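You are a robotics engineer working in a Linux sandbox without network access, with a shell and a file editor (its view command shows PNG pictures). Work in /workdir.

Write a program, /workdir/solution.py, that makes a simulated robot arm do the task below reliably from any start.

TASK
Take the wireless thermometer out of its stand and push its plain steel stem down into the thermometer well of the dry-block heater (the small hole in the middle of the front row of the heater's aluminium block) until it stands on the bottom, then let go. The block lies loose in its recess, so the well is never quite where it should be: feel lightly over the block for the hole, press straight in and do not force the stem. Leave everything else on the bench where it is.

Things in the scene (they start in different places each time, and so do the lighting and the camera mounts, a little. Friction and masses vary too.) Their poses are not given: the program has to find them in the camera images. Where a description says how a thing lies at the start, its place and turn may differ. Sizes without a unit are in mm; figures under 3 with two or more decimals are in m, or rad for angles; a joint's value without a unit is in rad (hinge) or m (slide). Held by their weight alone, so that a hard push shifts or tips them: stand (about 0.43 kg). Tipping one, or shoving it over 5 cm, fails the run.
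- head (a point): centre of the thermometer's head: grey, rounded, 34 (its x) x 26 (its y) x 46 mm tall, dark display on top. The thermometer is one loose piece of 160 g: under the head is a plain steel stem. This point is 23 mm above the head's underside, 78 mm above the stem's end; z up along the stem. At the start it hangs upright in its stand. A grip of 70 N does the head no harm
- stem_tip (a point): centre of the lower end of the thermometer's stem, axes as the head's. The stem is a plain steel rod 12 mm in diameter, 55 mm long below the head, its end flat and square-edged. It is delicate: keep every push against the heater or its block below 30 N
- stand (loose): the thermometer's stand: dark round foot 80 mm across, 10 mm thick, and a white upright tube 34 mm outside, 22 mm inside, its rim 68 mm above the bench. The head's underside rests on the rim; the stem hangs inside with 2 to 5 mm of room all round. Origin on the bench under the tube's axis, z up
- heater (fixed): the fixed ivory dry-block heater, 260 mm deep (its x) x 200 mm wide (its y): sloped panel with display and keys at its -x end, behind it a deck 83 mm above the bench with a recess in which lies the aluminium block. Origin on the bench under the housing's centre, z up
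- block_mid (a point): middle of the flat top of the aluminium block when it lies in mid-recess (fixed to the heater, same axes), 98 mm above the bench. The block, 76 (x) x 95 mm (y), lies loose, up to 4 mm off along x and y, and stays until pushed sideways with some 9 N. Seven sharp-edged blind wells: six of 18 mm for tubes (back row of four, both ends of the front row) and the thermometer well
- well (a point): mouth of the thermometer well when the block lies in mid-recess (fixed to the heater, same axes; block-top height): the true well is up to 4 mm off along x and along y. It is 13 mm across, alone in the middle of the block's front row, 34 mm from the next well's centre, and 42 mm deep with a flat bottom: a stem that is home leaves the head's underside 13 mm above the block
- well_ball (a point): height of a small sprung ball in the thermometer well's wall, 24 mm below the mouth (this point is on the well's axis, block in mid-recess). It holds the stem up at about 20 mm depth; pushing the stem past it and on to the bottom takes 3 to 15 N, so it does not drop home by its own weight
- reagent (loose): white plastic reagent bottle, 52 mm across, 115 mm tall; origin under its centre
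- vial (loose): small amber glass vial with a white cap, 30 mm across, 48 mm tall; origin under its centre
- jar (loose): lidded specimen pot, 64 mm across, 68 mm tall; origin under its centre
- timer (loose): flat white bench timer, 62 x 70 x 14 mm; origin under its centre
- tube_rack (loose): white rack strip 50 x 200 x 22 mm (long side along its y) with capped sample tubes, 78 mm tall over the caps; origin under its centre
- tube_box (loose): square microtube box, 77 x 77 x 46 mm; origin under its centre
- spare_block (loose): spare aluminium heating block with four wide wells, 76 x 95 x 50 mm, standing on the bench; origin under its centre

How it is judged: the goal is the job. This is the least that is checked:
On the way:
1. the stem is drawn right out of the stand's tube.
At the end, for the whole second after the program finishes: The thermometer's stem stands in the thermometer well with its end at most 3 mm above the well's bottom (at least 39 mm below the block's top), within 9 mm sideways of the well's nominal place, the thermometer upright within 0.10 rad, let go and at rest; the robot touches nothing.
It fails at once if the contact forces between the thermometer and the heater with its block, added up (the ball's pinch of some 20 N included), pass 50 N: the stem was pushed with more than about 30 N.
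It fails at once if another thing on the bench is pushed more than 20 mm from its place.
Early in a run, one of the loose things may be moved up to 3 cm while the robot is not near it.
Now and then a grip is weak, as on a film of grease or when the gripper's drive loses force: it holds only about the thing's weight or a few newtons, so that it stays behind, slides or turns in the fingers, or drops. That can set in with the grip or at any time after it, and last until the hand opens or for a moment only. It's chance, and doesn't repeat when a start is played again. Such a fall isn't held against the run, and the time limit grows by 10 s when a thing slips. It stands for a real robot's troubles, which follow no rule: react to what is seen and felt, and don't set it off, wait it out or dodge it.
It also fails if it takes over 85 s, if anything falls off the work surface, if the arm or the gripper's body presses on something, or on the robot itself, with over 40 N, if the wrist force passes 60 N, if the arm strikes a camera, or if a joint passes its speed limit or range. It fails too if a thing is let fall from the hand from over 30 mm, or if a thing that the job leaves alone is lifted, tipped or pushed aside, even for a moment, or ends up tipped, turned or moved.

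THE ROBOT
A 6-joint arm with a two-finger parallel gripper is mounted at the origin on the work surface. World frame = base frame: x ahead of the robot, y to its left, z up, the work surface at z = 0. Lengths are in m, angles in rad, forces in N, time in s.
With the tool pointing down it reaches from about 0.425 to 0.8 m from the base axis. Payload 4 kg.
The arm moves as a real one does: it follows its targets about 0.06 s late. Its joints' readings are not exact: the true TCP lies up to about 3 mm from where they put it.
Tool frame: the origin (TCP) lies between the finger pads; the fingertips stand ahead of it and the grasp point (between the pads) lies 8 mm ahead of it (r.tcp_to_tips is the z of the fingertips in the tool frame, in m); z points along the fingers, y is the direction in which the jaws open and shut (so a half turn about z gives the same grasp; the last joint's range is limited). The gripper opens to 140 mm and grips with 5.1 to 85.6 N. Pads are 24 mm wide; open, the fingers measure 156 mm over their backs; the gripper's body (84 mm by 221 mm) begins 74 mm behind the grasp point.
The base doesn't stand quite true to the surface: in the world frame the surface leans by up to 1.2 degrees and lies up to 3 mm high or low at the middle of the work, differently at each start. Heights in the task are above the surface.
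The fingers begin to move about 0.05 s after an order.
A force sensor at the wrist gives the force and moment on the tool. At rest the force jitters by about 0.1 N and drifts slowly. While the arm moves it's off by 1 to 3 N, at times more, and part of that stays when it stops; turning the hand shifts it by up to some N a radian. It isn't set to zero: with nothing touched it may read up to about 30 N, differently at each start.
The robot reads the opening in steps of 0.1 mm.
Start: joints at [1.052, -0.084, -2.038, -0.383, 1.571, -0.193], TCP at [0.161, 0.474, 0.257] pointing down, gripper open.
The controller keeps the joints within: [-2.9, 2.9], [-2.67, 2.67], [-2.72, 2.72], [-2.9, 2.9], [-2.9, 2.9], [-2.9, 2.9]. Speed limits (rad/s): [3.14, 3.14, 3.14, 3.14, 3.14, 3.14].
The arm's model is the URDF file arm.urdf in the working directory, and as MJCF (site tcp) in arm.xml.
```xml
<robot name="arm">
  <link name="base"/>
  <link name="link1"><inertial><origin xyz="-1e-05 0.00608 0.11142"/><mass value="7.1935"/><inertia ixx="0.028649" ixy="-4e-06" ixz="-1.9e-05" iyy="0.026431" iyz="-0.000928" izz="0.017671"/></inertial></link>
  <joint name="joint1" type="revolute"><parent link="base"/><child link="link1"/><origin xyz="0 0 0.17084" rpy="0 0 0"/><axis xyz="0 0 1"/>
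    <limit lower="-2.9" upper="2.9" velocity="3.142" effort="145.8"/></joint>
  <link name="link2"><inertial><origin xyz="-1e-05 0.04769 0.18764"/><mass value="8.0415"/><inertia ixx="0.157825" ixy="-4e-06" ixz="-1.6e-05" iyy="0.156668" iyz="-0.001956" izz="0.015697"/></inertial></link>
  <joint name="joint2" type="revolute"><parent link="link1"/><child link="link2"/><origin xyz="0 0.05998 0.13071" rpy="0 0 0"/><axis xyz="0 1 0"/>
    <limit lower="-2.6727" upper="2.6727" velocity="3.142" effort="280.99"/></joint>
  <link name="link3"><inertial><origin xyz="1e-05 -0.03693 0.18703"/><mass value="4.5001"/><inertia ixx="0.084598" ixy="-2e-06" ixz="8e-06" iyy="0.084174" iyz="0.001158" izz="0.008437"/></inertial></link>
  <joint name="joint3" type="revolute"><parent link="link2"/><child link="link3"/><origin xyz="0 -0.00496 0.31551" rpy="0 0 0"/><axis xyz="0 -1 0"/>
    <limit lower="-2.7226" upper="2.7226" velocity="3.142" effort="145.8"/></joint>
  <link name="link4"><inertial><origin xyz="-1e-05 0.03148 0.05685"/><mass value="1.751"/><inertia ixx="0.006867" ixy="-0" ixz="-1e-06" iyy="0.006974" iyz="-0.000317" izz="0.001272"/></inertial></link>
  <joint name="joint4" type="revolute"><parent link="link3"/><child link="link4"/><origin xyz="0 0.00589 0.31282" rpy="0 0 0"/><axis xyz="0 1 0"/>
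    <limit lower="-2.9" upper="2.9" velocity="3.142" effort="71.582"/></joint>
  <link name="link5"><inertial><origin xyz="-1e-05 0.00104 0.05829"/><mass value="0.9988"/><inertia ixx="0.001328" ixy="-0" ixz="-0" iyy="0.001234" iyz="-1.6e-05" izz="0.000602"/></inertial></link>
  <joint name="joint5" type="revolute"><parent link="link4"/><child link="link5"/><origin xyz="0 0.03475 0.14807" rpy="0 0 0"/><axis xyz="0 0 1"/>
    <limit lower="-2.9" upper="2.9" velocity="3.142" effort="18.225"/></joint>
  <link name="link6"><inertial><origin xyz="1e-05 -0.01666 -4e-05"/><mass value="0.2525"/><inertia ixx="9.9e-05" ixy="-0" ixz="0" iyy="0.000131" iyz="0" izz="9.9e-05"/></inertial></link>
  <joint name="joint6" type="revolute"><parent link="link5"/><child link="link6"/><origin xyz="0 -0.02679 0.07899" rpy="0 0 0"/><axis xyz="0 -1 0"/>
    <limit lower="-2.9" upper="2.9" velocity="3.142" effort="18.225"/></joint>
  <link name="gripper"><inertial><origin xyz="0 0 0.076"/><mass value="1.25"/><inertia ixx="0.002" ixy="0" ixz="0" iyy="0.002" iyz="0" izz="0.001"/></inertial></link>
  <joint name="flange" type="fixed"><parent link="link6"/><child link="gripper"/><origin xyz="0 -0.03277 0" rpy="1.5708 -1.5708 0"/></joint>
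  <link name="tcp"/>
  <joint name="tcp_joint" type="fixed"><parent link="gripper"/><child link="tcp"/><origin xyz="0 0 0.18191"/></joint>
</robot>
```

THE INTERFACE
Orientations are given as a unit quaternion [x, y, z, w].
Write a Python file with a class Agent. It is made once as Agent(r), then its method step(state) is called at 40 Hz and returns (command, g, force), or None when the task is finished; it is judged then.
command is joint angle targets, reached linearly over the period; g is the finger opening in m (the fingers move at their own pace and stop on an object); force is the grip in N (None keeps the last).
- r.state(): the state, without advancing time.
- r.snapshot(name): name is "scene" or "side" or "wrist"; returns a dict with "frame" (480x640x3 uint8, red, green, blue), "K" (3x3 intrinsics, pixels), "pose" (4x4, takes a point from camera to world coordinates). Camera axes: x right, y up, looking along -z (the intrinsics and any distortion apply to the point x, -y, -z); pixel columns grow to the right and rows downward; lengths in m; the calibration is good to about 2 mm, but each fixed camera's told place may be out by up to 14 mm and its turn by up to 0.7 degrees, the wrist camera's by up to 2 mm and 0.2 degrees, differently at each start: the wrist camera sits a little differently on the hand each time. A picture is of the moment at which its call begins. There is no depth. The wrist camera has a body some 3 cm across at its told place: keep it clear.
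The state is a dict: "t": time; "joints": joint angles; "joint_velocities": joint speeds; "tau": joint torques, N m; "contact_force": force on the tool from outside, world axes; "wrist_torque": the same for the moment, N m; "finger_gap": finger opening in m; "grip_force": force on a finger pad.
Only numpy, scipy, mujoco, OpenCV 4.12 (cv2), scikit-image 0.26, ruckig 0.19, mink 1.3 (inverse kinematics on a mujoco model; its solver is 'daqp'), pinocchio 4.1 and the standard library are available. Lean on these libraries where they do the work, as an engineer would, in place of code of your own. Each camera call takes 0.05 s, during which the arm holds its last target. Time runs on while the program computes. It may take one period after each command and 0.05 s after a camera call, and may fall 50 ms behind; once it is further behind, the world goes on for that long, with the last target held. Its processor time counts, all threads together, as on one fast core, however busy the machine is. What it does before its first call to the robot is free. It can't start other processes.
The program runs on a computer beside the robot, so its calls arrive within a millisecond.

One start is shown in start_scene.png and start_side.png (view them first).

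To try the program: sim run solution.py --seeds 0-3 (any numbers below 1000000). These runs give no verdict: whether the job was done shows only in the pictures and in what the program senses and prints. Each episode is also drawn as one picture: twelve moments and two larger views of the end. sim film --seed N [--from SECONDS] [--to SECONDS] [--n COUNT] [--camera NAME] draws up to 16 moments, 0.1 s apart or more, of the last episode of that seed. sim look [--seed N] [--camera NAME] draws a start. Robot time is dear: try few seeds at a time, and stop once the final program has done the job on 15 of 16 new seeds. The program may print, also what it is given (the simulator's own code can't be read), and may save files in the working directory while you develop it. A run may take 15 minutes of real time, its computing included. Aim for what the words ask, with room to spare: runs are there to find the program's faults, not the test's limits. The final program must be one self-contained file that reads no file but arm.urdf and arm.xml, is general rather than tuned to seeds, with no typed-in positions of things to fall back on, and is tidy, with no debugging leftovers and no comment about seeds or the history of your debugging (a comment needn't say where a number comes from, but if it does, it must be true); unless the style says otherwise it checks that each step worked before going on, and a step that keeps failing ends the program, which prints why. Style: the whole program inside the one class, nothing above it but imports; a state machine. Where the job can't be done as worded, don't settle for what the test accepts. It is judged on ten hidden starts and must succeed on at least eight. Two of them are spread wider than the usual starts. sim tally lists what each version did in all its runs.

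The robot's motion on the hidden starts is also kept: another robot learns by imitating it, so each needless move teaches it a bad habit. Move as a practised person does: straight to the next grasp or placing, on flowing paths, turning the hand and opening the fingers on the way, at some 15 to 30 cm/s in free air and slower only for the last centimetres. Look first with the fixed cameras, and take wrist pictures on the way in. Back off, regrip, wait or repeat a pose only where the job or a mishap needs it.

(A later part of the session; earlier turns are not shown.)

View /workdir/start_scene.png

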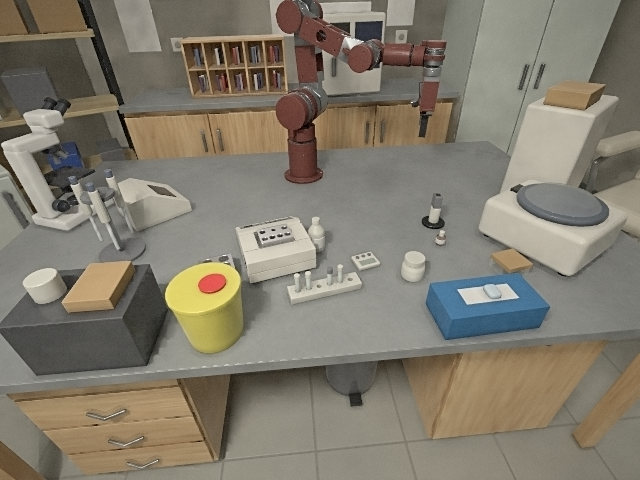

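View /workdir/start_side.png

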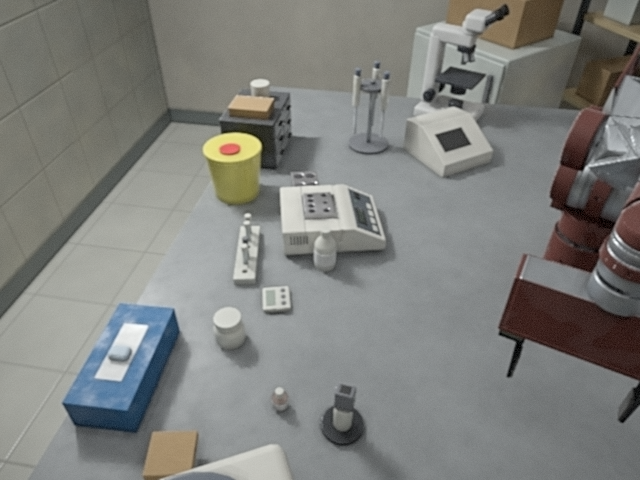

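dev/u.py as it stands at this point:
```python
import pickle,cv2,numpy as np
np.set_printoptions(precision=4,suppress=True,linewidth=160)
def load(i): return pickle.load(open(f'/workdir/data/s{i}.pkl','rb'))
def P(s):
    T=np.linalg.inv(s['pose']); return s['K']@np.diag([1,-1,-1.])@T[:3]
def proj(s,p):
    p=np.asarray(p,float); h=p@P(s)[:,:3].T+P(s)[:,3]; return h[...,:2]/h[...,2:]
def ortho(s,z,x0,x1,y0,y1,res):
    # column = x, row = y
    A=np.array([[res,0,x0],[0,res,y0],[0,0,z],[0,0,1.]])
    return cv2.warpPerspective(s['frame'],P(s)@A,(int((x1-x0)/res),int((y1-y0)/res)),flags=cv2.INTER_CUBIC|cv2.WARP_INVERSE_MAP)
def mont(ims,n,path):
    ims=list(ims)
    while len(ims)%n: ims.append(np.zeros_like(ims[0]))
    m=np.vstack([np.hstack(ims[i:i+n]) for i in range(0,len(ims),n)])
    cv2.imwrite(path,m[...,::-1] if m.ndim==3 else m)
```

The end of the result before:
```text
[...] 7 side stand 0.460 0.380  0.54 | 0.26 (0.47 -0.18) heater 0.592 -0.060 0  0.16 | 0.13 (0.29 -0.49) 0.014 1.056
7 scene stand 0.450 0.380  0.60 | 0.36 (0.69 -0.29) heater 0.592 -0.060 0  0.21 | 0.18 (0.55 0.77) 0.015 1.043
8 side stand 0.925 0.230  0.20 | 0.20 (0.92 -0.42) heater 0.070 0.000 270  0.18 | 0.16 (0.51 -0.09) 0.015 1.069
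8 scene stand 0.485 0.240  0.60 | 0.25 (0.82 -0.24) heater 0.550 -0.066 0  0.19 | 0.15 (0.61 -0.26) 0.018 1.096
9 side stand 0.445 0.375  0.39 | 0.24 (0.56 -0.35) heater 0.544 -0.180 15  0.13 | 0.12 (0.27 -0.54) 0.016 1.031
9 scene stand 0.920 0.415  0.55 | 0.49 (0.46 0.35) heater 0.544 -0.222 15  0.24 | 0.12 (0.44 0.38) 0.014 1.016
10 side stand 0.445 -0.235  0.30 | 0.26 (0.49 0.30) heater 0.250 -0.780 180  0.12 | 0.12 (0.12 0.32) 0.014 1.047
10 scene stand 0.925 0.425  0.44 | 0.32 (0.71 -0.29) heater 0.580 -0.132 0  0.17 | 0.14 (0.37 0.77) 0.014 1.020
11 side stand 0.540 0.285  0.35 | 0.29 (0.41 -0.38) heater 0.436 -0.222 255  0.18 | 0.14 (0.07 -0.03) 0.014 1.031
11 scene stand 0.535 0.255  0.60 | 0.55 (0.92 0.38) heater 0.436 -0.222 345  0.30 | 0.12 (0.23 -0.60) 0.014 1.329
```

```bash
cd /workdir; cat > dev/co.py <<'E'
from u import *
import time
cv2.setNumThreads(1)
def gray(s): return np.log(cv2.cvtColor(s['frame'],cv2.COLOR_RGB2GRAY).astype(np.float32)+20)
def plan(s,z,c,n,res):
    A=np.array([[res,0,c[0]-n[0]*res],[0,res,c[1]-n[1]*res],[0,0,z],[0,0,1.]])
    return cv2.warpPerspective(s['g'],P(s)@A,(2*n[0]+1,2*n[1]+1),flags=cv2.INTER_LINEAR|cv2.WARP_INVERSE_MAP,borderMode=cv2.BORDER_REPLICATE)
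def vote(s,pairs,yaws,c,n,res,sat=.2):
    pairs=np.array(pairs); pad=int(np.linalg.norm(pairs[...,:2],axis=-1).max()/res)+1
    lv={z:plan(s,z,c,(n[0]+pad,n[1]+pad),res)/sat for z in np.unique(pairs[...,2])}
    w,h=2*n[0]+1,2*n[1]+1; out=[]
    for a in yaws:
        R=np.array([[np.cos(a),np.sin(a)],[-np.sin(a),np.cos(a)]])
        o=np.rint(pairs[...,:2]@R/res).astype(int)+pad; acc=0
        for (A,B),(za,zb) in zip(o,pairs[...,2]):
            acc=acc+np.clip(lv[za][A[1]:A[1]+h,A[0]:A[0]+w]-lv[zb][B[1]:B[1]+h,B[0]:B[0]+w],-1,1)
        out.append(acc/len(pairs))
    return np.array(out)
ring=lambda r,z,n:[(r*np.cos(a),r*np.sin(a),z) for a in np.arange(n)*2*np.pi/n]
ST=list(zip(ring(.055,.006,12),ring(.031,.006,12)))
ST+=[((0,0,.04),p) for p in ring(.03,.006,6)]
ST+=[(p,(0,0,.095)) for p in ring(.032,.095,8)]
ST+=[((0,0,z),(0,0,zz)) for z in (.02,.04) for zz in (.075,.095)]
ST+=[((0,0,.16),(0,0,.095))]*2
HT=[((x,sg*.085,.083),(x,sg*.118,.083)) for x in (-.05,0,.05,.08) for sg in (1,-1)]
HT+=[((.08,y,.083),(.115,y,.083)) for y in (-.08,-.03,.03,.08)]
HT+=[((-.06,y,.083),(-.1,y,.06)) for y in (-.07,-.035,0,.035,.07)]
H=[(-.0185,.034),(-.0185,-.034),(.0185,.034),(.0185,-.034),(.0185,.0115),(.0185,-.0115),(-.0185,0)]
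HT+=[((x,np.sign(y)*.075,.083),(x,y,.098)) for x,y in H[:4]]
HT+=[((.075,y,.083),(x,y,.098)) for x,y in H[2:]]
HT+=[((-.058,y,.083),(x,y,.098)) for x,y in H[:2]+H[6:]]
def peaks(S,c,n,res,k=2):
    S=S.copy(); out=[]
    for _ in range(k):
        j,i=np.unravel_index(S.argmax(),S.shape); out.append((c[0]+(i-n[0])*res,c[1]+(j-n[1])*res,S[j,i])); cv2.circle(S,(int(i),int(j)),int(.07/res),-9,-1)
    return ' | '.join('%.3f %.3f %.2f'%o for o in out)
if __name__=='__main__':
  for name,M,yaws,res in (('stand',ST,[0],.005),('heater',HT,np.arange(24)*np.pi/12,.008)):
   c=(.55,0); n=(int(.35/res),int(.65/res))
   for i in range(12):
    d=load(i); tot=0; txt=''
    for cam in ('side','scene'):
        s=d[cam]; s['g']=gray(s); t=time.process_time(); S=vote(s,M,yaws,c,n,res); t1=time.process_time()-t
        txt+='  %s %s'%(cam,peaks(S.max(0),c,n,res))
        k=2*int(.016/res)+1
        tot=tot+np.array([cv2.dilate(x,np.ones((k,k))) for x in S])
    print(name,i,txt,' both',peaks(tot.max(0),c,n,res),np.unravel_index(tot.argmax(),tot.shape)[0]*15,'%.3f'%t1)
E
python dev/co.py
```

```text
stand 0   side 0.470 0.385 0.86 | 0.500 -0.130 0.69  scene 0.420 0.405 0.91 | 0.640 0.510 0.85  both 0.455 0.395 1.72 | 0.580 -0.405 1.37 0 0.012
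stand 1   side 0.595 0.275 0.92 | 0.640 -0.265 0.78  scene 0.715 -0.285 0.99 | 0.830 -0.045 0.74  both 0.615 0.235 1.56 | 0.700 -0.270 1.43 0 0.015
stand 2   side 0.460 0.280 0.81 | 0.600 0.230 0.74  scene 0.480 0.285 0.92 | 0.590 -0.355 0.72  both 0.465 0.270 1.73 | 0.585 0.245 1.41 0 0.013
stand 3   side 0.495 -0.360 0.73 | 0.375 -0.330 0.72  scene 0.710 -0.275 0.89 | 0.500 0.180 0.89  both 0.500 0.190 1.61 | 0.475 -0.390 1.34 0 0.012
stand 4   side 0.500 0.155 0.89 | 0.535 -0.260 0.79  scene 0.490 0.145 0.87 | 0.550 -0.340 0.76  both 0.485 0.140 1.77 | 0.475 -0.035 1.39 0 0.014
stand 5   side 0.550 0.230 0.77 | 0.435 -0.090 0.63  scene 0.525 0.205 0.91 | 0.705 -0.295 0.74  both 0.535 0.215 1.69 | 0.540 -0.175 1.28 0 0.013
stand 6   side 0.575 0.355 0.87 | 0.400 0.010 0.72  scene 0.580 0.350 0.89 | 0.805 0.560 0.80  both 0.565 0.340 1.76 | 0.520 -0.065 1.43 0 0.014
stand 7   side 0.465 0.370 0.91 | 0.220 -0.490 0.73  scene 0.440 0.385 0.82 | 0.810 0.590 0.71  both 0.450 0.370 1.73 | 0.595 -0.190 1.23 0 0.014
stand 8   side 0.445 0.245 0.89 | 0.515 -0.225 0.72  scene 0.480 0.250 0.94 | 0.605 -0.210 0.78  both 0.455 0.230 1.81 | 0.735 0.035 1.39 0 0.012
stand 9   side 0.455 0.355 0.78 | 0.555 -0.345 0.77  scene 0.455 0.350 0.92 | 0.695 -0.300 0.90  both 0.440 0.340 1.69 | 0.555 -0.340 1.53 0 0.013
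stand 10   side 0.485 0.315 0.84 | 0.550 -0.250 0.79  scene 0.705 -0.280 0.87 | 0.715 0.310 0.82  both 0.480 0.305 1.64 | 0.565 -0.260 1.21 0 0.012
stand 11   side 0.530 0.280 0.90 | 0.345 -0.110 0.81  scene 0.530 0.260 0.90 | 0.795 0.535 0.79  both 0.515 0.265 1.80 | 0.455 -0.210 1.46 0 0.013
heater 0   side 0.590 -0.232 0.97 | 0.246 -0.520 0.77  scene 0.590 -0.264 0.91 | 0.806 -0.272 0.68  both 0.582 -0.256 1.85 | 0.230 -0.528 1.11 255 0.048
heater 1   side 0.622 -0.128 0.98 | 0.238 -0.560 0.77  scene 0.654 -0.136 0.99 | 0.830 0.384 0.65  both 0.638 -0.144 1.97 | 0.622 -0.080 1.15 195 0.045
heater 2   side 0.550 -0.264 0.91 | 0.246 -0.544 0.67  scene 0.558 -0.248 0.87 | 0.822 -0.280 0.63  both 0.542 -0.264 1.78 | 0.550 -0.200 1.14 180 0.048
heater 3   side 0.486 -0.216 0.95 | 0.270 -0.496 0.71  scene 0.510 -0.240 0.97 | 0.822 -0.256 0.72  both 0.502 -0.240 1.90 | 0.494 -0.176 1.09 165 0.044
heater 4   side 0.566 -0.128 1.00 | 0.254 -0.536 0.78  scene 0.518 -0.144 0.84 | 0.798 -0.288 0.69  both 0.550 -0.144 1.78 | 0.782 -0.288 1.20 165 0.045
heater 5   side 0.526 -0.184 0.96 | 0.254 -0.512 0.77  scene 0.534 -0.200 0.97 | 0.822 -0.280 0.72  both 0.526 -0.208 1.90 | 0.262 -0.512 1.06 180 0.043
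heater 6   side 0.510 -0.080 1.00 | 0.238 -0.552 0.76  scene 0.542 -0.104 0.78 | 0.758 -0.136 0.64  both 0.494 -0.096 1.76 | 0.550 -0.064 1.38 0 0.042
heater 7   side 0.590 -0.056 0.99 | 0.270 -0.520 0.67  scene 0.582 -0.056 0.86 | 0.798 -0.256 0.68  both 0.590 -0.072 1.84 | 0.262 -0.544 1.12 165 0.022
heater 8   side 0.502 -0.080 0.99 | 0.238 -0.584 0.78  scene 0.542 -0.064 0.91 | 0.830 -0.264 0.61  both 0.526 -0.080 1.85 | 0.222 -0.600 1.04 195 0.022
heater 9   side 0.542 -0.184 0.95 | 0.262 -0.504 0.76  scene 0.542 -0.224 0.99 | 0.870 0.184 0.68  both 0.542 -0.200 1.91 | 0.790 -0.296 1.11 195 0.025
heater 10   side 0.582 -0.120 0.98 | 0.246 -0.520 0.78  scene 0.574 -0.136 0.98 | 0.822 -0.280 0.65  both 0.566 -0.136 1.96 | 0.846 0.424 1.13 165 0.024
heater 11   side 0.438 -0.224 1.00 | 0.270 -0.552 0.79  scene 0.422 -0.224 0.84 | 0.742 0.360 0.63  both 0.438 -0.232 1.83 | 0.278 -0.568 1.15 165 0.025
```

```bash
cd /workdir; cat > dev/co2.py <<'E'
from co import *
arc=lambda r,z,A:[(r*np.cos(a),r*np.sin(a),z) for a in np.radians(A)]
A=[55,80,105,130,155,180,205,230,255,280,305]
ST=list(zip(arc(.054,.005,A),arc(.032,.005,A)))
ST+=[((0,0,.035),p) for p in arc(.03,.008,[70,110,180,250,290])]
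ST+=[((0,sg*.028,z),(0,sg*.006,z)) for sg in (1,-1) for z in (.085,.1,.115)]
ST+=[((0,0,z),(0,0,z+.05)) for z in (.025,.035,.045)]
ST+=[((0,0,.15),(0,0,.1))]
ST+=[((0,0,.045),(0,sg*.028,.045)) for sg in (1,-1)]
HT2=HT+[((-.06,y,.083),(-.12,y,.047)) for y in (-.06,-.03,.03,.06)]+[((.07,y,.083),(-.1,y,.06)) for y in (-.06,-.03,.03,.06)]+[((-.135,y,.04),(-.18,y,.01)) for y in (-.05,0,.05)]+[((-.13,sg*.094,.03),(-.13,sg*.125,.01)) for sg in (1,-1)]
for name,M,yaws,res,sat in (('stand',ST,None,.004,.2),('stand',ST,None,.004,.35),('heater',HT2,np.arange(24)*np.pi/12,.008,.25)):
   c=(.55,0); n=(int(.35/res),int(.65/res))
   for i in range(12):
    d=load(i); tot=0; txt=''
    for cam in ('side','scene'):
        s=d[cam]; s['g']=gray(s); t=time.process_time(); S=vote(s,M,yaws if yaws is not None else [np.arctan2(-s['pose'][1,2],-s['pose'][0,2])],c,n,res,sat); t1=time.process_time()-t
        txt+='  %s %s'%(cam,peaks(S.max(0),c,n,res))
        k=2*int(.02/res)+1
        tot=tot+np.array([cv2.dilate(x,np.ones((k,k))) for x in S])
    print(name,i,txt,' both',peaks(tot.max(0),c,n,res),np.unravel_index(tot.argmax(),tot.shape)[0]*15,'%.3f'%t1)
E
python dev/co2.py
```

```text
stand 0   side 0.466 0.400 0.90 | 0.498 -0.124 0.68  scene 0.422 0.408 0.85 | 0.754 -0.632 0.74  both 0.446 0.388 1.75 | 0.606 -0.412 1.21 0 0.015
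stand 1   side 0.598 0.268 1.00 | 0.594 -0.124 0.62  scene 0.774 -0.616 0.76 | 0.818 -0.068 0.75  both 0.614 0.248 1.56 | 0.574 -0.144 1.17 0 0.015
stand 2   side 0.462 0.300 1.00 | 0.434 -0.172 0.68  scene 0.486 0.284 0.96 | 0.582 -0.352 0.76  both 0.466 0.280 1.96 | 0.582 0.208 1.18 0 0.019
stand 3   side 0.498 0.196 0.92 | 0.402 -0.108 0.61  scene 0.490 0.192 0.94 | 0.770 -0.604 0.74  both 0.478 0.176 1.86 | 0.346 -0.232 1.17 0 0.014
stand 4   side 0.510 0.160 0.99 | 0.454 -0.020 0.75  scene 0.482 0.152 0.88 | 0.730 -0.648 0.77  both 0.490 0.140 1.87 | 0.478 -0.040 1.23 0 0.021
stand 5   side 0.546 0.224 0.94 | 0.434 -0.096 0.61  scene 0.530 0.208 0.86 | 0.770 -0.628 0.79  both 0.526 0.204 1.79 | 0.510 -0.368 1.17 0 0.015
stand 6   side 0.578 0.352 1.00 | 0.390 0.008 0.71  scene 0.594 0.344 0.93 | 0.774 -0.628 0.83  both 0.574 0.332 1.93 | 0.802 0.356 1.30 0 0.013
stand 7   side 0.454 0.376 1.00 | 0.758 -0.008 0.67  scene 0.426 0.388 0.87 | 0.750 -0.620 0.65  both 0.434 0.368 1.87 | 0.438 -0.060 1.20 0 0.013
stand 8   side 0.442 0.248 0.94 | 0.390 -0.004 0.64  scene 0.474 0.244 0.91 | 0.754 -0.648 0.64  both 0.454 0.228 1.85 | 0.782 0.044 1.18 0 0.013
stand 9   side 0.454 0.372 0.86 | 0.566 -0.160 0.72  scene 0.442 0.344 0.87 | 0.694 -0.300 0.84  both 0.434 0.352 1.73 | 0.550 -0.344 1.34 0 0.013
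stand 10   side 0.490 0.316 0.92 | 0.466 -0.012 0.59  scene 0.766 -0.612 0.78 | 0.498 0.312 0.72  both 0.478 0.296 1.65 | 0.738 0.288 1.21 0 0.013
stand 11   side 0.538 0.280 0.99 | 0.350 -0.108 0.82  scene 0.522 0.256 0.90 | 0.754 -0.648 0.76  both 0.518 0.260 1.90 | 0.330 -0.116 1.29 0 0.013
stand 0   side 0.466 0.400 0.87 | 0.498 -0.124 0.56  scene 0.426 0.408 0.81 | 0.750 -0.632 0.70  both 0.446 0.388 1.69 | 0.794 -0.268 1.03 0 0.012
stand 1   side 0.602 0.268 0.97 | 0.594 -0.120 0.54  scene 0.774 -0.620 0.70 | 0.818 -0.068 0.64  both 0.614 0.248 1.52 | 0.574 -0.140 1.02 0 0.013
stand 2   side 0.462 0.300 0.91 | 0.434 -0.172 0.59  scene 0.482 0.284 0.89 | 0.770 -0.620 0.64  both 0.462 0.280 1.80 | 0.582 0.208 0.98 0 0.013
stand 3   side 0.506 0.196 0.86 | 0.406 -0.104 0.54  scene 0.498 0.184 0.91 | 0.770 -0.600 0.69  both 0.486 0.176 1.77 | 0.350 -0.232 1.03 0 0.013
stand 4   side 0.506 0.156 0.93 | 0.454 -0.020 0.64  scene 0.486 0.140 0.80 | 0.734 -0.648 0.69  both 0.486 0.136 1.73 | 0.478 -0.040 1.03 0 0.012
stand 5   side 0.542 0.212 0.86 | 0.434 -0.096 0.53  scene 0.534 0.208 0.88 | 0.770 -0.628 0.76  both 0.522 0.192 1.75 | 0.566 0.244 1.21 0 0.014
stand 6   side 0.582 0.356 0.99 | 0.398 0.004 0.66  scene 0.594 0.344 0.88 | 0.774 -0.628 0.82  both 0.574 0.336 1.87 | 0.774 -0.632 1.09 0 0.013
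stand 7   side 0.450 0.376 0.93 | 0.234 -0.496 0.56  scene 0.430 0.392 0.82 | 0.762 -0.620 0.54  both 0.430 0.372 1.74 | 0.438 -0.060 1.03 0 0.013
stand 8   side 0.438 0.248 0.83 | 0.406 -0.064 0.56  scene 0.474 0.248 0.91 | 0.754 -0.648 0.53  both 0.454 0.228 1.73 | 0.506 0.272 1.01 0 0.014
stand 9   side 0.454 0.372 0.79 | 0.566 -0.164 0.54  scene 0.450 0.344 0.89 | 0.694 -0.300 0.71  both 0.434 0.352 1.68 | 0.546 -0.344 1.15 0 0.018
stand 10   side 0.490 0.316 0.79 | 0.830 -0.568 0.51  scene 0.766 -0.612 0.69 | 0.498 0.304 0.61  both 0.478 0.296 1.40 | 0.794 0.164 0.93 0 0.013
stand 11   side 0.542 0.280 0.93 | 0.350 -0.108 0.71  scene 0.530 0.260 0.91 | 0.754 -0.648 0.67  both 0.522 0.260 1.84 | 0.330 -0.116 1.05 0 0.015
heater 0   side 0.606 -0.240 0.94 | 0.246 -0.512 0.69  scene 0.590 -0.272 0.77 | 0.806 -0.272 0.66  both 0.598 -0.264 1.50 | 0.846 0.416 1.03 165 0.041
heater 1   side 0.614 -0.136 0.95 | 0.238 -0.560 0.71  scene 0.662 -0.144 0.80 | 0.830 -0.280 0.69  both 0.638 -0.136 1.68 | 0.230 -0.584 1.00 195 0.038
heater 2   side 0.526 -0.256 0.89 | 0.246 -0.536 0.60  scene 0.574 -0.240 0.71 | 0.726 -0.360 0.65  both 0.534 -0.264 1.57 | 0.678 -0.384 0.97 0 0.043
heater 3   side 0.502 -0.224 0.89 | 0.262 -0.488 0.61  scene 0.510 -0.248 0.78 | 0.822 -0.264 0.65  both 0.502 -0.240 1.59 | 0.846 0.384 0.99 165 0.045
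heater 4   side 0.550 -0.128 0.93 | 0.246 -0.552 0.67  scene 0.558 -0.152 0.68 | 0.782 -0.304 0.64  both 0.550 -0.144 1.56 | 0.782 -0.320 1.11 165 0.037
heater 5   side 0.526 -0.184 0.90 | 0.254 -0.512 0.65  scene 0.526 -0.208 0.77 | 0.822 -0.288 0.69  both 0.510 -0.200 1.67 | 0.574 -0.208 1.08 0 0.038
heater 6   side 0.502 -0.088 0.92 | 0.238 -0.560 0.66  scene 0.526 -0.080 0.66 | 0.726 -0.616 0.62  both 0.494 -0.104 1.56 | 0.542 -0.056 1.30 0 0.033
heater 7   side 0.590 -0.056 0.91 | 0.270 -0.520 0.64  scene 0.590 -0.056 0.71 | 0.806 -0.280 0.63  both 0.574 -0.072 1.53 | 0.262 -0.544 1.09 0 0.032
heater 8   side 0.502 -0.080 0.81 | 0.230 -0.592 0.63  scene 0.534 -0.064 0.72 | 0.822 -0.408 0.60  both 0.518 -0.080 1.48 | 0.214 -0.616 1.00 0 0.039
heater 9   side 0.534 -0.184 0.90 | 0.262 -0.504 0.66  scene 0.534 -0.224 0.80 | 0.862 0.424 0.65  both 0.542 -0.200 1.59 | 0.846 0.440 1.12 195 0.036
heater 10   side 0.566 -0.120 0.87 | 0.246 -0.520 0.70  scene 0.582 -0.136 0.77 | 0.822 -0.280 0.67  both 0.566 -0.136 1.63 | 0.846 0.424 1.10 165 0.035
heater 11   side 0.438 -0.216 0.94 | 0.262 -0.560 0.66  scene 0.454 -0.232 0.68 | 0.862 0.352 0.60  both 0.438 -0.240 1.53 | 0.838 0.408 1.01 165 0.036
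```

```bash
cd /workdir; cat > solution.py <<'E'
import cv2
import mink
import mujoco
import numpy as np
import ruckig
from scipy.optimize import least_squares
from scipy.spatial.transform import Rotation


class Agent:
    """Moves the thermometer from its stand into the well of the dry-block heater."""

    DT = 0.025
    UP = np.array([0.0, 0.0, 1.0])

    HEAD = np.array([0.017, 0.013, 0.023])
    TIP = np.array([0.0, 0.0, -0.078])
    STAND_RIM = 0.068
    BLOCK_TOP = 0.098
    WELL_DEPTH = 0.042
    WELL_TO_MID = 0.0185
    HOLES = ((0.0, 0.0, 0.0065), (0.0, 0.034, 0.009), (0.0, -0.034, 0.009),
             (0.037, 0.034, 0.009), (0.037, 0.0115, 0.009),
             (0.037, -0.0115, 0.009), (0.037, -0.034, 0.009))
    BAND = np.array([0.0172, 0.0132, -0.0185])

    GRASP_AHEAD = 0.008
    OPEN = 0.062
    GRIP = 65.0
    CARRY_TIP = 0.150
    FAST = 0.28
    MAX_PUSH = 19.0

    class Failure(Exception):
        """A step went wrong too often."""

    def __init__(self, r):
        cv2.setNumThreads(1)
        self.r = r
        model = mujoco.MjModel.from_xml_path("arm.xml")
        self.commanded = mink.Configuration(model)
        self.sensed = mink.Configuration(model)
        self.ik_task = mink.FrameTask("tcp", "site", position_cost=1.0, orientation_cost=0.3)
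        self.ik_limits = [mink.ConfigurationLimit(model, min_distance_from_limits=0.03),
                          mink.VelocityLimit(model, {model.joint(i).name: 2.0 for i in range(6)})]
        self.otg = {n: (ruckig.Ruckig(n, self.DT), ruckig.InputParameter(n), ruckig.OutputParameter(n))
                    for n in (5, 1)}
        self.across, self.height = self.otg[5][1], self.otg[1][1]
        self.across.synchronization = ruckig.Synchronization.Phase
        self._build_models()
        self.states = {"LOOK": self._look, "REACH": self._reach, "GRIP": self._grip,
                       "LIFT": self._lift, "CARRY": self._carry, "ENTER": self._enter,
                       "FEEL": self._feel, "PRESS": self._press, "RELEASE": self._release}
        self.state, self.running = "LOOK", None
        self.setbacks = {}
        self.opening = None
        self.extra_ticks = 0
        self.forces = []

    # ------------------------------------------------------------------ state machine

    def step(self, state):
        self._sense(state)
        if self.running is None:
            self.commanded.update(state["joints"])
            self.opening = state["finger_gap"]
            self._hold(self.hand)
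            self.running = self.states[self.state]()
        while True:
            try:
                next(self.running)
                return self._advance(), self.opening, self.GRIP
            except StopIteration as result:
                self.state = result.value
                if self.state == "DONE":
                    return None
                self.running = self.states[self.state]()
            except self.Failure as why:
                print(f"Stopped in {self.state} at {self.t:.1f} s: {why}")
                return None

    def _sense(self, state):
        self.t, self.gap, self.squeeze = state["t"], state["finger_gap"], state["grip_force"]
        self.hand = self._tcp(state["joints"])
        self.forces = self.forces[-7:] + [np.array(state["contact_force"])]

    def _setback(self, why, allowed=3):
        self.setbacks[why] = self.setbacks.get(why, 0) + 1
        if self.setbacks[why] > allowed:
            raise self.Failure(why)
        print(f"{self.t:.1f} s: {why}")

    def _look(self):
        views = [self._picture(name) for name in ("side", "scene")]
        self.stand, _ = self._locate(views, self.stand_pairs, 0.004, 0.35)
        mid, yaw = self._locate(views, self.heater_pairs, 0.008, 0.25, np.arange(24) * np.pi / 12)
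        self.block = self._upright([*mid, self.BLOCK_TOP], self._outward(yaw, mid))
        self.block[:3, 3] -= self.WELL_TO_MID * self.block[:3, 0]
        self.head = self._upright([*self.stand, self.STAND_RIM + self.HEAD[2]], self._bearing(self.stand))
        yield
        return "REACH"

    def _reach(self):
        self.opening = self.OPEN
        for distance, radius in ((0.15, 0.08), (0.02, 0.04)):
            self._aim(self._grasp_pose(0.06), self.FAST, trail=0.25)
            while self._to_go() > distance:
                yield
            view = yield from self._wrist_picture()
            head = self._find_head(view, radius)
            if head is None:
                raise self.Failure("no head")
            self.head = head
        self._aim(self._grasp_pose(0.0), 0.15)
        while np.linalg.norm(self.hand[:3, 3] - self._grasp_pose(0.0)[:3, 3]) > 0.003:
            yield
        return "GRIP"

    def _grip(self):
        self.opening = 0.0
        until = self.t + 1.0
        while self.t < until and self.squeeze < 0.7 * self.GRIP:
            yield
        yield
        if not self._holding():
            raise self.Failure("no grip")
        self.held = np.linalg.inv(self.hand) @ self.head
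        self.held[:3, :3] = np.diag([1.0, -1.0, -1.0])
        return "LIFT"

    def _lift(self):
        up = self.goal.copy()
        up[2, 3] += self.CARRY_TIP - self._tip()[2]
        self._aim(up, 0.22)
        while self._tip()[2] < self.head[2, 3] - self.HEAD[2] - 0.01:
            yield
        view = yield from self._wrist_picture()
        self.held = self._find_held(view)
        while self._tip()[2] < self.head[2, 3] - self.HEAD[2] + 0.012:
            yield
        return "CARRY"

    def _carry(self):
        self._aim(self._stem_over(self.block, self.CARRY_TIP - self.BLOCK_TOP), self.FAST)
        while self._to_go() > 0.10:
            yield
        view = yield from self._wrist_picture()
        self.block = self._find_block(view, 0.06)
        self.held = self._find_held(view)
        self._aim(self._stem_over(self.block, 0.008), self.FAST, trail=0.3)
        while self._to_go() > 0.002:
            yield
        view = yield from self._wrist_picture()
        self.block = self._find_block(view, 0.0)
        self.held = self._find_held(view)
        return "ENTER"

    def _enter(self):
        self._aim(self._stem_over(self.block, 0.003), 0.05)
        while self._depth() < -0.006:
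            yield
        self.tare = np.mean(self.forces[-4:], axis=0)
        self._aim(self._stem_over(self.block, -0.012), 0.015)
        while self._depth() < 0.005:
            if self._force()[2] > 2.5:
                return "FEEL"
            yield
        return "PRESS"

    def _feel(self):
        self._hold(self._planned())
        top, centre, angle = self._depth(), self._planned(), 0.0
        pitch = 0.0006 / (2 * np.pi)
        pose = centre.copy()
        while self._depth() < top + 0.002:
            push = self._force()[2]
            if push > 1.2:
                angle += min(0.25, 0.004 * self.DT / (pitch * angle + 1e-6))
                pose[:2, 3] = centre[:2, 3] + pitch * angle * np.array([np.cos(angle), np.sin(angle)])
            pose[2, 3] += np.clip(0.002 * (push - 3.0), -0.006, 0.01) * self.DT
            if pitch * angle > 0.004:
                raise self.Failure("no hole")
            self._hold(pose)
            yield
        return "PRESS"

    def _press(self):
        pose, axis = self._planned(), self.block[:3, 2]
        speed, until = 0.015, self.t + 6
        while self.t < until:
            force = self._force()
            push = force @ axis
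            side = force - push * axis
            if self._depth() > self.WELL_DEPTH - 0.002 and push > 12:
                break
            top = 0.035 if self._depth() < self.WELL_DEPTH - 0.008 else 0.015
            speed = min(speed + 0.004, top, 0.002 * (self.MAX_PUSH - push))
            pose[:3, 3] += self.DT * (0.001 * side - speed * axis)
            self._hold(pose)
            yield
        return "RELEASE"

    def _release(self):
        self._hold(self.hand)
        view = yield from self._wrist_picture()
        self._find_block(view, 0.0)
        self._find_held(view)
        self.opening = self.OPEN
        while self.gap < 0.04:
            yield
        up = self.hand.copy()
        up[2, 3] += 0.06
        self._aim(up, 0.18)
        while abs(self.hand[2, 3] - up[2, 3]) > 0.002:
            yield
        view = yield from self._wrist_picture()
        return "DONE"

    # ------------------------------------------------------------------ hand and thermometer

    def _holding(self):
        return abs(self.gap - 2 * self.HEAD[1]) < 0.003

    def _force(self):
        return np.mean(self.forces[-2:], axis=0) - self.tare

    def _tip(self):
        return self._apply(self.hand @ self.held, self.TIP)

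    def _depth(self):
        return (self.block[:3, 3] - self._tip()) @ self.block[:3, 2]

    def _grasp_pose(self, above):
        pose = self._upright(self.head[:3, 3], self._yaw(self.head)) @ np.diag([1.0, -1.0, -1.0, 1.0])
        pose[2, 3] += self.GRASP_AHEAD + above
        return pose

    def _stem_over(self, mouth, above):
        pose = self._upright(mouth[:3, 3], self._yaw(mouth)) @ np.diag([1.0, -1.0, -1.0, 1.0])
        turn = Rotation.align_vectors(mouth[:3, 2], pose[:3, :3] @ self.held[:3, 2])[0]
        pose[:3, :3] = turn.as_matrix() @ pose[:3, :3]
        pose[:3, 3] += above * mouth[:3, 2] - pose[:3, :3] @ self._apply(self.held, self.TIP)
        return pose

    # ------------------------------------------------------------------ motion

    def _tcp(self, joints):
        self.sensed.update(joints)
        return self.sensed.get_transform_frame_to_world("tcp", "site").as_matrix()

    def _coordinates(self, pose):
        tilt = Rotation.align_vectors(pose[:3, 2], -self.UP)[0]
        bearing = self._bearing(pose[:2, 3])
        yaw = bearing + self._wrap(self._yaw(tilt.inv().as_matrix() @ pose[:3, :3]) - bearing)
        return [*pose[:2, 3], yaw, *tilt.as_rotvec()[:2]], [pose[2, 3]]

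    def _planned(self):
        x, y, yaw, *tilt = self.across.current_position
        pose = self._upright([x, y, *self.height.current_position], yaw) @ np.diag([1.0, -1.0, -1.0, 1.0])
        pose[:3, :3] = Rotation.from_rotvec([*tilt, 0.0]).as_matrix() @ pose[:3, :3]
        return pose

    def _hold(self, pose):
        for plan, place in zip((self.across, self.height), self._coordinates(pose)):
            plan.current_position = place
            plan.current_velocity = plan.current_acceleration = [0.0] * len(place)
        self._aim(pose, self.FAST)

    def _aim(self, pose, speed, trail=None):
        self.goal = pose.copy()
        self.across.target_position, self.height.target_position = self._coordinates(pose)
        way = np.abs(pose[:2, 3] - self.across.current_position[:2]) + 1e-4
        share = np.maximum(way / np.linalg.norm(way), 0.4)
        self.across.max_velocity = [*(speed * share), 1.3, 0.8, 0.8]
        self.across.max_acceleration = [0.6, 0.6, 3.0, 2.0, 2.0]
        self.across.max_jerk = [3.0, 3.0, 15.0, 10.0, 10.0]
        self.height.max_velocity = [speed]
        self.height.max_acceleration = [0.7]
        self.height.max_jerk = [4.0]
        self.height.minimum_duration = None
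        if trail is not None:
            path = ruckig.Trajectory(5)
            self.otg[5][0].calculate(self.across, path)
            self.height.minimum_duration = path.duration + trail

    def _to_go(self):
        left = np.subtract(self.across.target_position, self.across.current_position)
        return max(np.linalg.norm(self.goal[:2, 3] - self.hand[:2, 3]), 0.1 * np.abs(left[2:]).max())

    def _advance(self):
        for _ in range(1 + self.extra_ticks):
            for generator, plan, output in self.otg.values():
                generator.update(plan, output)
                output.pass_to_input(plan)
        self.ik_task.set_target(mink.SE3.from_matrix(self._planned()))
        dt = self.DT / 2
        for _ in range(2):
            velocity = mink.solve_ik(self.commanded, [self.ik_task], dt, "daqp", 1e-8, limits=self.ik_limits)
            self.commanded.integrate_inplace(velocity, dt)
        self.extra_ticks = 0
        return self.commanded.q

    # ------------------------------------------------------------------ geometry

    @staticmethod
    def _wrap(angle):
        return (angle + np.pi) % (2 * np.pi) - np.pi

    @staticmethod
    def _bearing(place):
        return np.arctan2(place[1], place[0])

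    @staticmethod
    def _yaw(pose):
        return np.arctan2(pose[1, 0], pose[0, 0])

    def _outward(self, yaw, place):
        bearing = self._bearing(place)
        return bearing + self._wrap(2 * (yaw - bearing)) / 2

    @staticmethod
    def _upright(place, yaw):
        pose = np.eye(4)
        pose[:2, :2] = [[np.cos(yaw), -np.sin(yaw)], [np.sin(yaw), np.cos(yaw)]]
        pose[:3, 3] = place
        return pose

    @staticmethod
    def _apply(pose, points):
        return points @ pose[:3, :3].T + pose[:3, 3]

    def _project(self, matrix, points):
        image = self._apply(matrix, points)
        return image[..., :2] / image[..., 2:]

    # ------------------------------------------------------------------ what things look like

    def _build_models(self):
        def arc(radius, z, degrees):
            return [(radius * np.cos(a), radius * np.sin(a), z) for a in np.radians(degrees)]

        def circle(x, y, z, radius, degrees, kind):
            return [(x + radius * c, y + radius * s, z, -s, c, 0, kind) for c, s, _ in arc(1, 0, degrees)]

        def line(start, end, count, kind):
            along = np.subtract(end, start) / np.linalg.norm(np.subtract(end, start))
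            return [(*point, *along, kind) for point in np.linspace(start, end, count)]

        def rectangle(x, y, z, count, kind, cover=0.8):
            return [row for s in (1, -1) for row in
                    line((s * x, -s * y * cover, z), (s * x, s * y * cover, z), count, kind)
                    + line((s * x * cover, s * y, z), (-s * x * cover, s * y, z), count, kind)]

        near_side = np.arange(55, 306, 25)
        self.stand_pairs = np.array(
            list(zip(arc(0.054, 0.005, near_side), arc(0.032, 0.005, near_side)))
            + [((0, 0, 0.035), foot) for foot in arc(0.03, 0.008, [70, 110, 180, 250, 290])]
            + [((0, s * 0.028, z), (0, s * 0.006, z)) for s in (1, -1) for z in (0.085, 0.1, 0.115)]
            + [((0, 0, z), (0, 0, z + 0.05)) for z in (0.025, 0.035, 0.045)]
            + [((0, 0, 0.045), (0, s * 0.028, 0.045)) for s in (1, -1)]
            + [((0, 0, 0.15), (0, 0, 0.1))])
        deck, across = 0.083, (-0.07, -0.03, 0.03, 0.07)
        holes = [(x - self.WELL_TO_MID, y, self.BLOCK_TOP) for x, y, _ in self.HOLES]
        self.heater_pairs = np.array(
            [((x, s * 0.085, deck), (x, s * 0.118, deck)) for x in (-0.05, 0, 0.05, 0.08) for s in (1, -1)]
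            + [((0.08, y, deck), (0.115, y, deck)) for y in across]
            + [((x, y, deck), (-0.1, y, 0.06)) for x in (-0.06, 0.07) for y in across]
            + [((-0.06, y, deck), (-0.12, y, 0.047)) for y in across]
            + [((-0.135, y, 0.04), (-0.18, y, 0.01)) for y in (-0.05, 0, 0.05)]
            + [((-0.13, s * 0.094, 0.03), (-0.13, s * 0.125, 0.01)) for s in (1, -1)]
            + [((0.075 if x > 0 else -0.058, y, deck), (x, y, z)) for x, y, z in holes]
            + [((x, np.sign(y) * 0.075, deck), (x, y, z)) for x, y, z in holes if abs(y) > 0.03])

        either, dark_inside, dark_line = range(3)
        x, y, z = self.BAND
        self.display = np.array(rectangle(0.010, 0.0078, self.HEAD[2], 8, either))
        self.head_top = np.vstack([self.display, rectangle(0.0165, 0.0125, self.HEAD[2], 6, either)])
        self.foot = np.array(circle(0, 0, 0, 0.04, np.arange(0, 360, 6), either))
        self.rims = np.array([row for x0, y0, radius in self.HOLES
                              for row in circle(x0, y0, 0, radius, np.arange(0, 360, 15), dark_inside)])
        self.head_in_hand = np.vstack([
            self.display, line((x, -0.6 * y, z), (x, 0.6 * y, z), 10, dark_line),
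            line((x - 0.0012, y, z), (x - 0.0006, y, z), 2, either),
            line((x - 0.0012, -y, z), (x - 0.0006, -y, z), 2, either)])

    # ------------------------------------------------------------------ pictures

    def _picture(self, camera):
        hand = self._tcp(self.r.state()["joints"])
        shot = self.r.snapshot(camera)
        grey = cv2.cvtColor(shot["frame"], cv2.COLOR_RGB2GRAY).astype(np.float32)
        matrix = shot["K"] @ np.diag([1.0, -1.0, -1.0]) @ np.linalg.inv(shot["pose"])[:3]
        return {"grey": grey, "log": cv2.log(grey + 20), "matrix": matrix, "camera": shot["pose"], "hand": hand}

    def _wrist_picture(self):
        self.extra_ticks = 1
        yield
        view = self._picture("wrist")
        self.extra_ticks = 1
        return view

    @staticmethod
    def _plan_view(view, centre, z, cells, size):
        ground = np.array([[size, 0, centre[0] - cells[0] * size], [0, size, centre[1] - cells[1] * size],
                           [0, 0, z], [0, 0, 1]])
        return cv2.warpPerspective(view["log"], view["matrix"] @ ground, (2 * cells[0] + 1, 2 * cells[1] + 1),
                                   flags=cv2.INTER_LINEAR | cv2.WARP_INVERSE_MAP,
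                                   borderMode=cv2.BORDER_REPLICATE)

    def _vote(self, view, pairs, yaws, centre, cells, size, contrast):
        pad = int(np.linalg.norm(pairs[..., :2], axis=-1).max() / size) + 1
        levels = {z: self._plan_view(view, centre, z, cells + pad, size) / contrast
                  for z in np.unique(pairs[..., 2])}
        width, height = 2 * cells + 1
        scores = np.zeros((len(yaws), height, width), np.float32)
        for score, yaw in zip(scores, yaws):
            shifts = np.rint(self._apply(self._upright(0, yaw), pairs)[..., :2] / size).astype(int) + pad
            for shift, heights in zip(shifts, pairs[..., 2]):
                light, dark = (levels[z][j:j + height, i:i + width] for (i, j), z in zip(shift, heights))
                score += np.clip(light - dark, -1, 1)
        return scores / len(pairs)

    def _locate(self, views, pairs, size, contrast, yaws=None):
        centre, cells = np.array([0.55, 0.0]), (np.array([0.35, 0.65]) / size).astype(int)
        votes = [self._vote(view, pairs, [self._bearing(-view["camera"][:2, 2])] if yaws is None else yaws,
                            centre, cells, size, contrast) for view in views]
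        slack = int(0.02 / size)
        window = np.ones((2 * slack + 1,) * 2, np.uint8)
        total = sum(np.array([cv2.dilate(layer, window) for layer in vote]) for vote in votes)
        turn, row, column = np.unravel_index(total.argmax(), total.shape)
        corner = np.maximum([row - slack, column - slack], 0)
        places, weights = [], []
        for view, vote in zip(views, votes):
            near = vote[turn, corner[0]:row + slack + 1, corner[1]:column + slack + 1]
            place = centre + size * ((corner + np.unravel_index(near.argmax(), near.shape))[::-1] - cells)
            places.append(place)
            weights.append(max(near.max(), 0.01) ** 2 / np.sum((view["camera"][:2, 3] - place) ** 2))
        return np.average(places, axis=0, weights=weights), 0.0 if yaws is None else yaws[turn]

    def _match(self, view, edges, yaws, centre, z, radius, size):
        pad = int(np.linalg.norm(edges[:, :2], axis=1).max() / size) + 1
        cells = int(radius / size)
        image = cv2.GaussianBlur(self._plan_view(view, centre, z, (cells + pad,) * 2, size), (0, 0), 0.8)
        gx, gy = (cv2.Sobel(image, -1, i, 1 - i, scale=1 / 8) for i in (1, 0))
        field = np.dstack([gx * gx - gy * gy, 2 * gx * gy]) / (gx * gx + gy * gy + 0.02 ** 2)[..., None]
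        scores = []
        for yaw in yaws:
            i, j = np.rint(self._apply(self._upright(0, yaw), edges[:, :3])[:, :2] / size).astype(int).T + pad
            twice = 2 * (yaw + np.arctan2(edges[:, 4], edges[:, 3]))
            template = np.zeros((2 * pad + 1, 2 * pad + 1, 2), np.float32)
            np.add.at(template, (j, i), -np.c_[np.cos(twice), np.sin(twice)] / len(edges))
            scores.append(cv2.matchTemplate(field, template, cv2.TM_CCORR))
        return np.array(scores)

    @staticmethod
    def _peak(scores, yaws, centre, size):
        turn, row, column = np.unravel_index(scores.argmax(), scores.shape)
        return centre + size * (np.array([column, row]) - scores.shape[1] // 2), yaws[turn], scores.max()

    def _fit(self, view, edges, start, spread, reaches):
        points, tangents, kinds = edges[:, :3], edges[:, 3:6], edges[:, 6:]

        def pose_at(x):
            change = np.eye(4)
            change[:3, 3], change[:3, :3] = (x * spread)[:3], cv2.Rodrigues((x * spread)[3:])[0]
            return start @ change

        def misfit(x):
            return np.sum((self._project(view["matrix"] @ pose_at(x), points) - found) * normal, axis=1)

        x, rows = np.zeros(6), np.arange(len(edges))
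        for reach in reaches:
            matrix = view["matrix"] @ pose_at(x)
            pixel = self._project(matrix, points)
            along = self._project(matrix, points + 1e-4 * tangents) - pixel
            along /= np.linalg.norm(along, axis=1, keepdims=True)
            normal = along[:, ::-1] * [-1, 1]
            offsets = np.arange(-reach - 1.25, reach + 1.3, 0.25)
            rays = pixel[:, None] + offsets[:, None] * normal[:, None]
            profile = np.mean([cv2.remap(view["grey"], (rays + k * along[:, None]).astype(np.float32), None,
                                         cv2.INTER_CUBIC) for k in (-1, 0, 1)], axis=0)
            slope = profile[:, 6:-2] - profile[:, 2:-6]
            valley = (profile[:, 8:] + profile[:, :-8]) / 2 - profile[:, 4:-4]
            response = np.choose(kinds.astype(int), [np.abs(slope), slope, valley])
            best = response[:, 1:-1].argmax(axis=1) + 1
            before, peak, after = (response[rows, best + k] for k in (-1, 0, 1))
            fraction = np.clip((after - before) / (2 * np.maximum(2 * peak - before - after, 1e-6)), -1, 1)
            found = pixel + (offsets[best + 4] + 0.25 * fraction)[:, None] * normal
            weight = np.clip((peak - 2) / 12, 0, 1)
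            soft = 0.2 * reach
            x = least_squares(lambda x: np.r_[weight * soft * np.arctan(misfit(x) / soft) / 0.3, x],
                              x, method="lm", ftol=1e-3, max_nfev=60).x
        return pose_at(x), np.mean((peak > 4) & (np.abs(misfit(x)) < 0.7))

    def _find_head(self, view, radius):
        centre, size, yaws = self.head[:2, 3], 0.001, np.arange(16) * np.pi / 16
        level = self.head[2, 3] - self.STAND_RIM - self.HEAD[2]
        foot = self._match(view, self.foot, [0.0], centre, level + 0.01, radius, 0.002)
        self.stand, _, foot_score = self._peak(foot, [0.0], centre, 0.002)
        top = self._match(view, self.head_top, yaws, self.stand, self.head[2, 3] + self.HEAD[2], 0.014, size)
        place, yaw, top_score = self._peak(top, yaws, self.stand, size)
        start = self._upright([*place, self.head[2, 3]], self._outward(yaw, place))
        head, support = self._fit(view, self.display, start, [0.003, 0.003, 0.005, 0.002, 0.002, 0.2], (2.5, 1.5))
        self.note = (foot_score, top_score, support)
        return head if support > 0.6 else None

    def _find_held(self, view):
        head, support = self._fit(view, self.head_in_hand, view["hand"] @ self.held,
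                                  [0.002, 0.002, 0.002, 0.003, 0.02, 0.003], (5, 2.5, 1.5))
        self.note = (support,)
        return np.linalg.inv(view["hand"]) @ head

    def _find_block(self, view, radius):
        start = self._upright(self.block[:3, 3], self._yaw(self.block))
        score = 1
        if radius:
            yaws = self._yaw(start) + np.arange(-5, 6) * 0.08
            scores = self._match(view, self.rims, yaws, start[:2, 3], start[2, 3], radius, 0.002)
            place, yaw, score = self._peak(scores, yaws, start[:2, 3], 0.002)
            start = self._upright([*place, start[2, 3]], yaw)
        x, y, _ = self._on_fingertip_plane(view, self._apply(start, self.rims[:, :3])).T
        seen = (x > 0.022) | (np.abs(y) > 0.026 + 0.8 * (0.015 - x))
        block, support = self._fit(view, self.rims[seen], start, [0.003, 0.003, 0.005, 0.01, 0.01, 0.1], (4, 2.5, 1.5))
        self.note = (score, support, seen.mean())
        return block

    def _on_fingertip_plane(self, view, points):
        to_hand = np.linalg.inv(view["hand"])
        eye = self._apply(to_hand, view["camera"][:3, 3])
        rays = self._apply(to_hand, points) - eye
        return eye + rays * (self.r.tcp_to_tips - eye[2]) / rays[:, 2:]
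E
cat > dev/wrap.txt <<'E'


import pickle, time, os
_Base = Agent
class Agent(_Base):
    def __init__(s, r):
        super().__init__(r); s.log=[]; s.views=[]; s.last=None; s.cpu=0
        np.set_printoptions(precision=2,suppress=True,linewidth=200)
    def _picture(s,c):
        v=super()._picture(c); s.views.append(dict(name=c,grey=v['grey'].astype(np.uint8),matrix=v['matrix'],camera=v['camera'],hand=v['hand'],t=s.t,state=s.state,fits=[])); return v
    def _fit(s,view,edges,start,spread,reaches,*a,**k):
        t=time.process_time(); T,sup=super()._fit(view,edges,start,spread,reaches,*a,**k)
        s.views[-1]['fits'].append((edges,start,T,sup)); return T,sup
    def show(s,name,T,t0):
        if T is None: print(' %.2f %s None'%(s.t,name), getattr(s,'note',None)); return
        print(' %.2f %s'%(s.t,name),T[:3,3]*1e3,'axis',np.degrees(T[:2,2]),'yaw %.1f'%np.degrees(s._yaw(T)),'sup %.2f'%s.views[-1]['fits'][-1][3],np.array(getattr(s,'note',0)),'%dms'%(1e3*(time.process_time()-t0)))
    def _find_head(s,*a,**k):
        t=time.process_time(); T=super()._find_head(*a,**k); s.show('head',T,t); return T
    def _find_held(s,*a,**k):
        t=time.process_time(); T=super()._find_held(*a,**k); s.show('held',T,t); return T
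    def _find_block(s,*a,**k):
        t=time.process_time(); T=super()._find_block(*a,**k); s.show('block',T,t); return T
    def step(s,st):
        try: out=super().step(st)
        except Exception:
            import traceback; print(traceback.format_exc()); out=None
        held=getattr(s,'held',None)
        rel=None
        if held is not None and getattr(s,'block',None) is not None: rel=s._apply(np.linalg.inv(s.block),s._tip())
        if s.state!=s.last:
            s.last=s.state; print('%.2f'%s.t,s.state,'' if rel is None or abs(rel).max()>.06 else rel*1e3, 'gap %.1f sq %.0f'%(s.gap*1e3,s.squeeze))
        s.log.append(dict(st,state=s.state,hand=s.hand.copy(),plan=s._planned(),rel=rel,tare=getattr(s,'tare',None)))
        if out is None: pickle.dump((s.log,s.views),open(f'data/run_{time.time():.3f}.pkl','wb'))
        return out
E
cat > dev/go.sh <<'E'
#!/bin/bash
# usage: go.sh first last [extra wrapper]
cd /workdir; cat solution.py dev/wrap.txt $3 > dev/logged.py; rm -f data/run_*
for s in $(seq $1 $2); do sim run dev/logged.py --seeds $s | grep -v '^1 run\|printed:'; f=$(ls data/run_* 2>/dev/null); [ -n "$f" ] && mv $f data/r$s.pkl; done
E
chmod +x dev/go.sh; dev/go.sh 0 1
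```

```text
seed 0: ran (21.77 s, 0.37 s of it while the program computed)
  peaks (forces smoothed over 0.04 s; joint_speed as a share of its limit): {'wrist_N': 15.92, 'joint_speed': 0.37}
    0.00 LOOK  gap 140.5 sq 0
    0.42 REACH  gap 140.5 sq 0
     1.40 head [469.81 387.56  96.05] axis [0.01 0.02] yaw 4.1 sup 1.00 [0.72 0.82 1.  ] 152ms
     2.25 head [468.77 386.23  96.46] axis [-0. -0.] yaw 4.8 sup 1.00 [0.74 0.77 1.  ] 191ms
    2.95 GRIP  gap 61.9 sq 0
    3.25 LIFT  gap 25.8 sq 65
     3.77 held [-1.49  0.76  8.71] axis [1.35 0.11] yaw -0.1 sup 0.83 [0.83] 27ms
    3.85 CARRY  gap 25.8 sq 65
     6.22 block [ 589.14 -263.11   94.38] axis [ 0.17 -0.7 ] yaw -16.3 sup 0.95 [0.93 0.95 1.  ] 203ms
     6.22 held [-1.49  0.72  8.75] axis [1.39 0.25] yaw -0.2 sup 0.91 [0.91] 28ms
     6.92 block [ 587.93 -263.06   95.49] axis [-0.29 -0.24] yaw -16.1 sup 0.94 [1.   0.94 0.86] 27ms
     6.92 held [-1.31  0.65  8.34] axis [1.59 0.36] yaw -0.3 sup 0.91 [0.91] 28ms
    6.92 ENTER [-0.12  0.07 23.24] gap 25.8 sq 65
    7.82 FEEL [ 0.36 -0.03 -0.64] gap 25.8 sq 65
    17.87 PRESS [-2.8  -0.66 -2.7 ] gap 25.8 sq 65
    19.49 RELEASE [ -2.2   -0.82 -42.73] gap 25.8 sq 65
     19.52 block [ 587.9  -263.28   96.47] axis [-0.3  -0.24] yaw -16.1 sup 0.84 [1.   0.84 0.7 ] 23ms
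     19.52 held [-0.98  0.72  7.42] axis [2.29 0.46] yaw -0.3 sup 0.91 [0.91] 23ms
    20.42 DONE [-1.66 -0.95 16.16] gap 61.9 sq 0
seed 0 drawn, picture: /workdir/pics/film_17_0.png
seed 1: ran (11.17 s, 0.05 s of it while the program computed)
  peaks (forces smoothed over 0.04 s; joint_speed as a share of its limit): {'wrist_N': 15.96, 'joint_speed': 0.38}
    0.00 LOOK  gap 140.5 sq 0
    0.17 REACH  gap 140.5 sq 0
     1.80 head [603.15 262.16  90.38] axis [0.02 0.01] yaw -11.5 sup 1.00 [0.65 0.79 1.  ] 119ms
     2.58 head [604.54 260.73  91.59] axis [-0.01  0.  ] yaw -11.1 sup 1.00 [0.67 0.72 1.  ] 107ms
    3.27 GRIP  gap 61.9 sq 0
    3.58 LIFT  gap 25.8 sq 65
     4.10 held [-1.41 -1.45  7.92] axis [2.87 0.1 ] yaw -0.0 sup 0.76 [0.76] 35ms
    4.17 CARRY  gap 25.8 sq 65
     5.65 block [ 611.45 -139.12   95.31] axis [ 0.69 -0.14] yaw 16.0 sup 0.98 [0.95 0.98 0.97] 187ms
     5.65 held [-1.03 -1.43  8.94] axis [1.16 0.18] yaw -0.1 sup 0.74 [0.74] 31ms
     6.22 block [ 610.29 -138.8    95.88] axis [0.16 0.13] yaw 15.9 sup 0.98 [1.   0.98 0.85] 32ms
     6.22 held [-1.22 -1.46  9.42] axis [1.04 0.21] yaw -0.1 sup 0.96 [0.96] 15ms
    6.22 ENTER [ 2.09 -0.84 28.22] gap 25.8 sq 65
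    7.45 PRESS [ 0.11  0.16 -5.09] gap 25.8 sq 65
    8.90 RELEASE [  0.24   0.33 -41.82] gap 25.8 sq 65
     8.93 block [ 610.24 -138.85   96.27] axis [0.15 0.01] yaw 15.9 sup 0.91 [1.   0.91 0.69] 24ms
     8.93 held [-0.85 -1.47  8.4 ] axis [1.75 0.33] yaw -0.2 sup 0.85 [0.85] 23ms
    9.82 DONE [-0.3  -0.64 16.88] gap 61.9 sq 0
seed 1 drawn, picture: /workdir/pics/film_18_1.png
```

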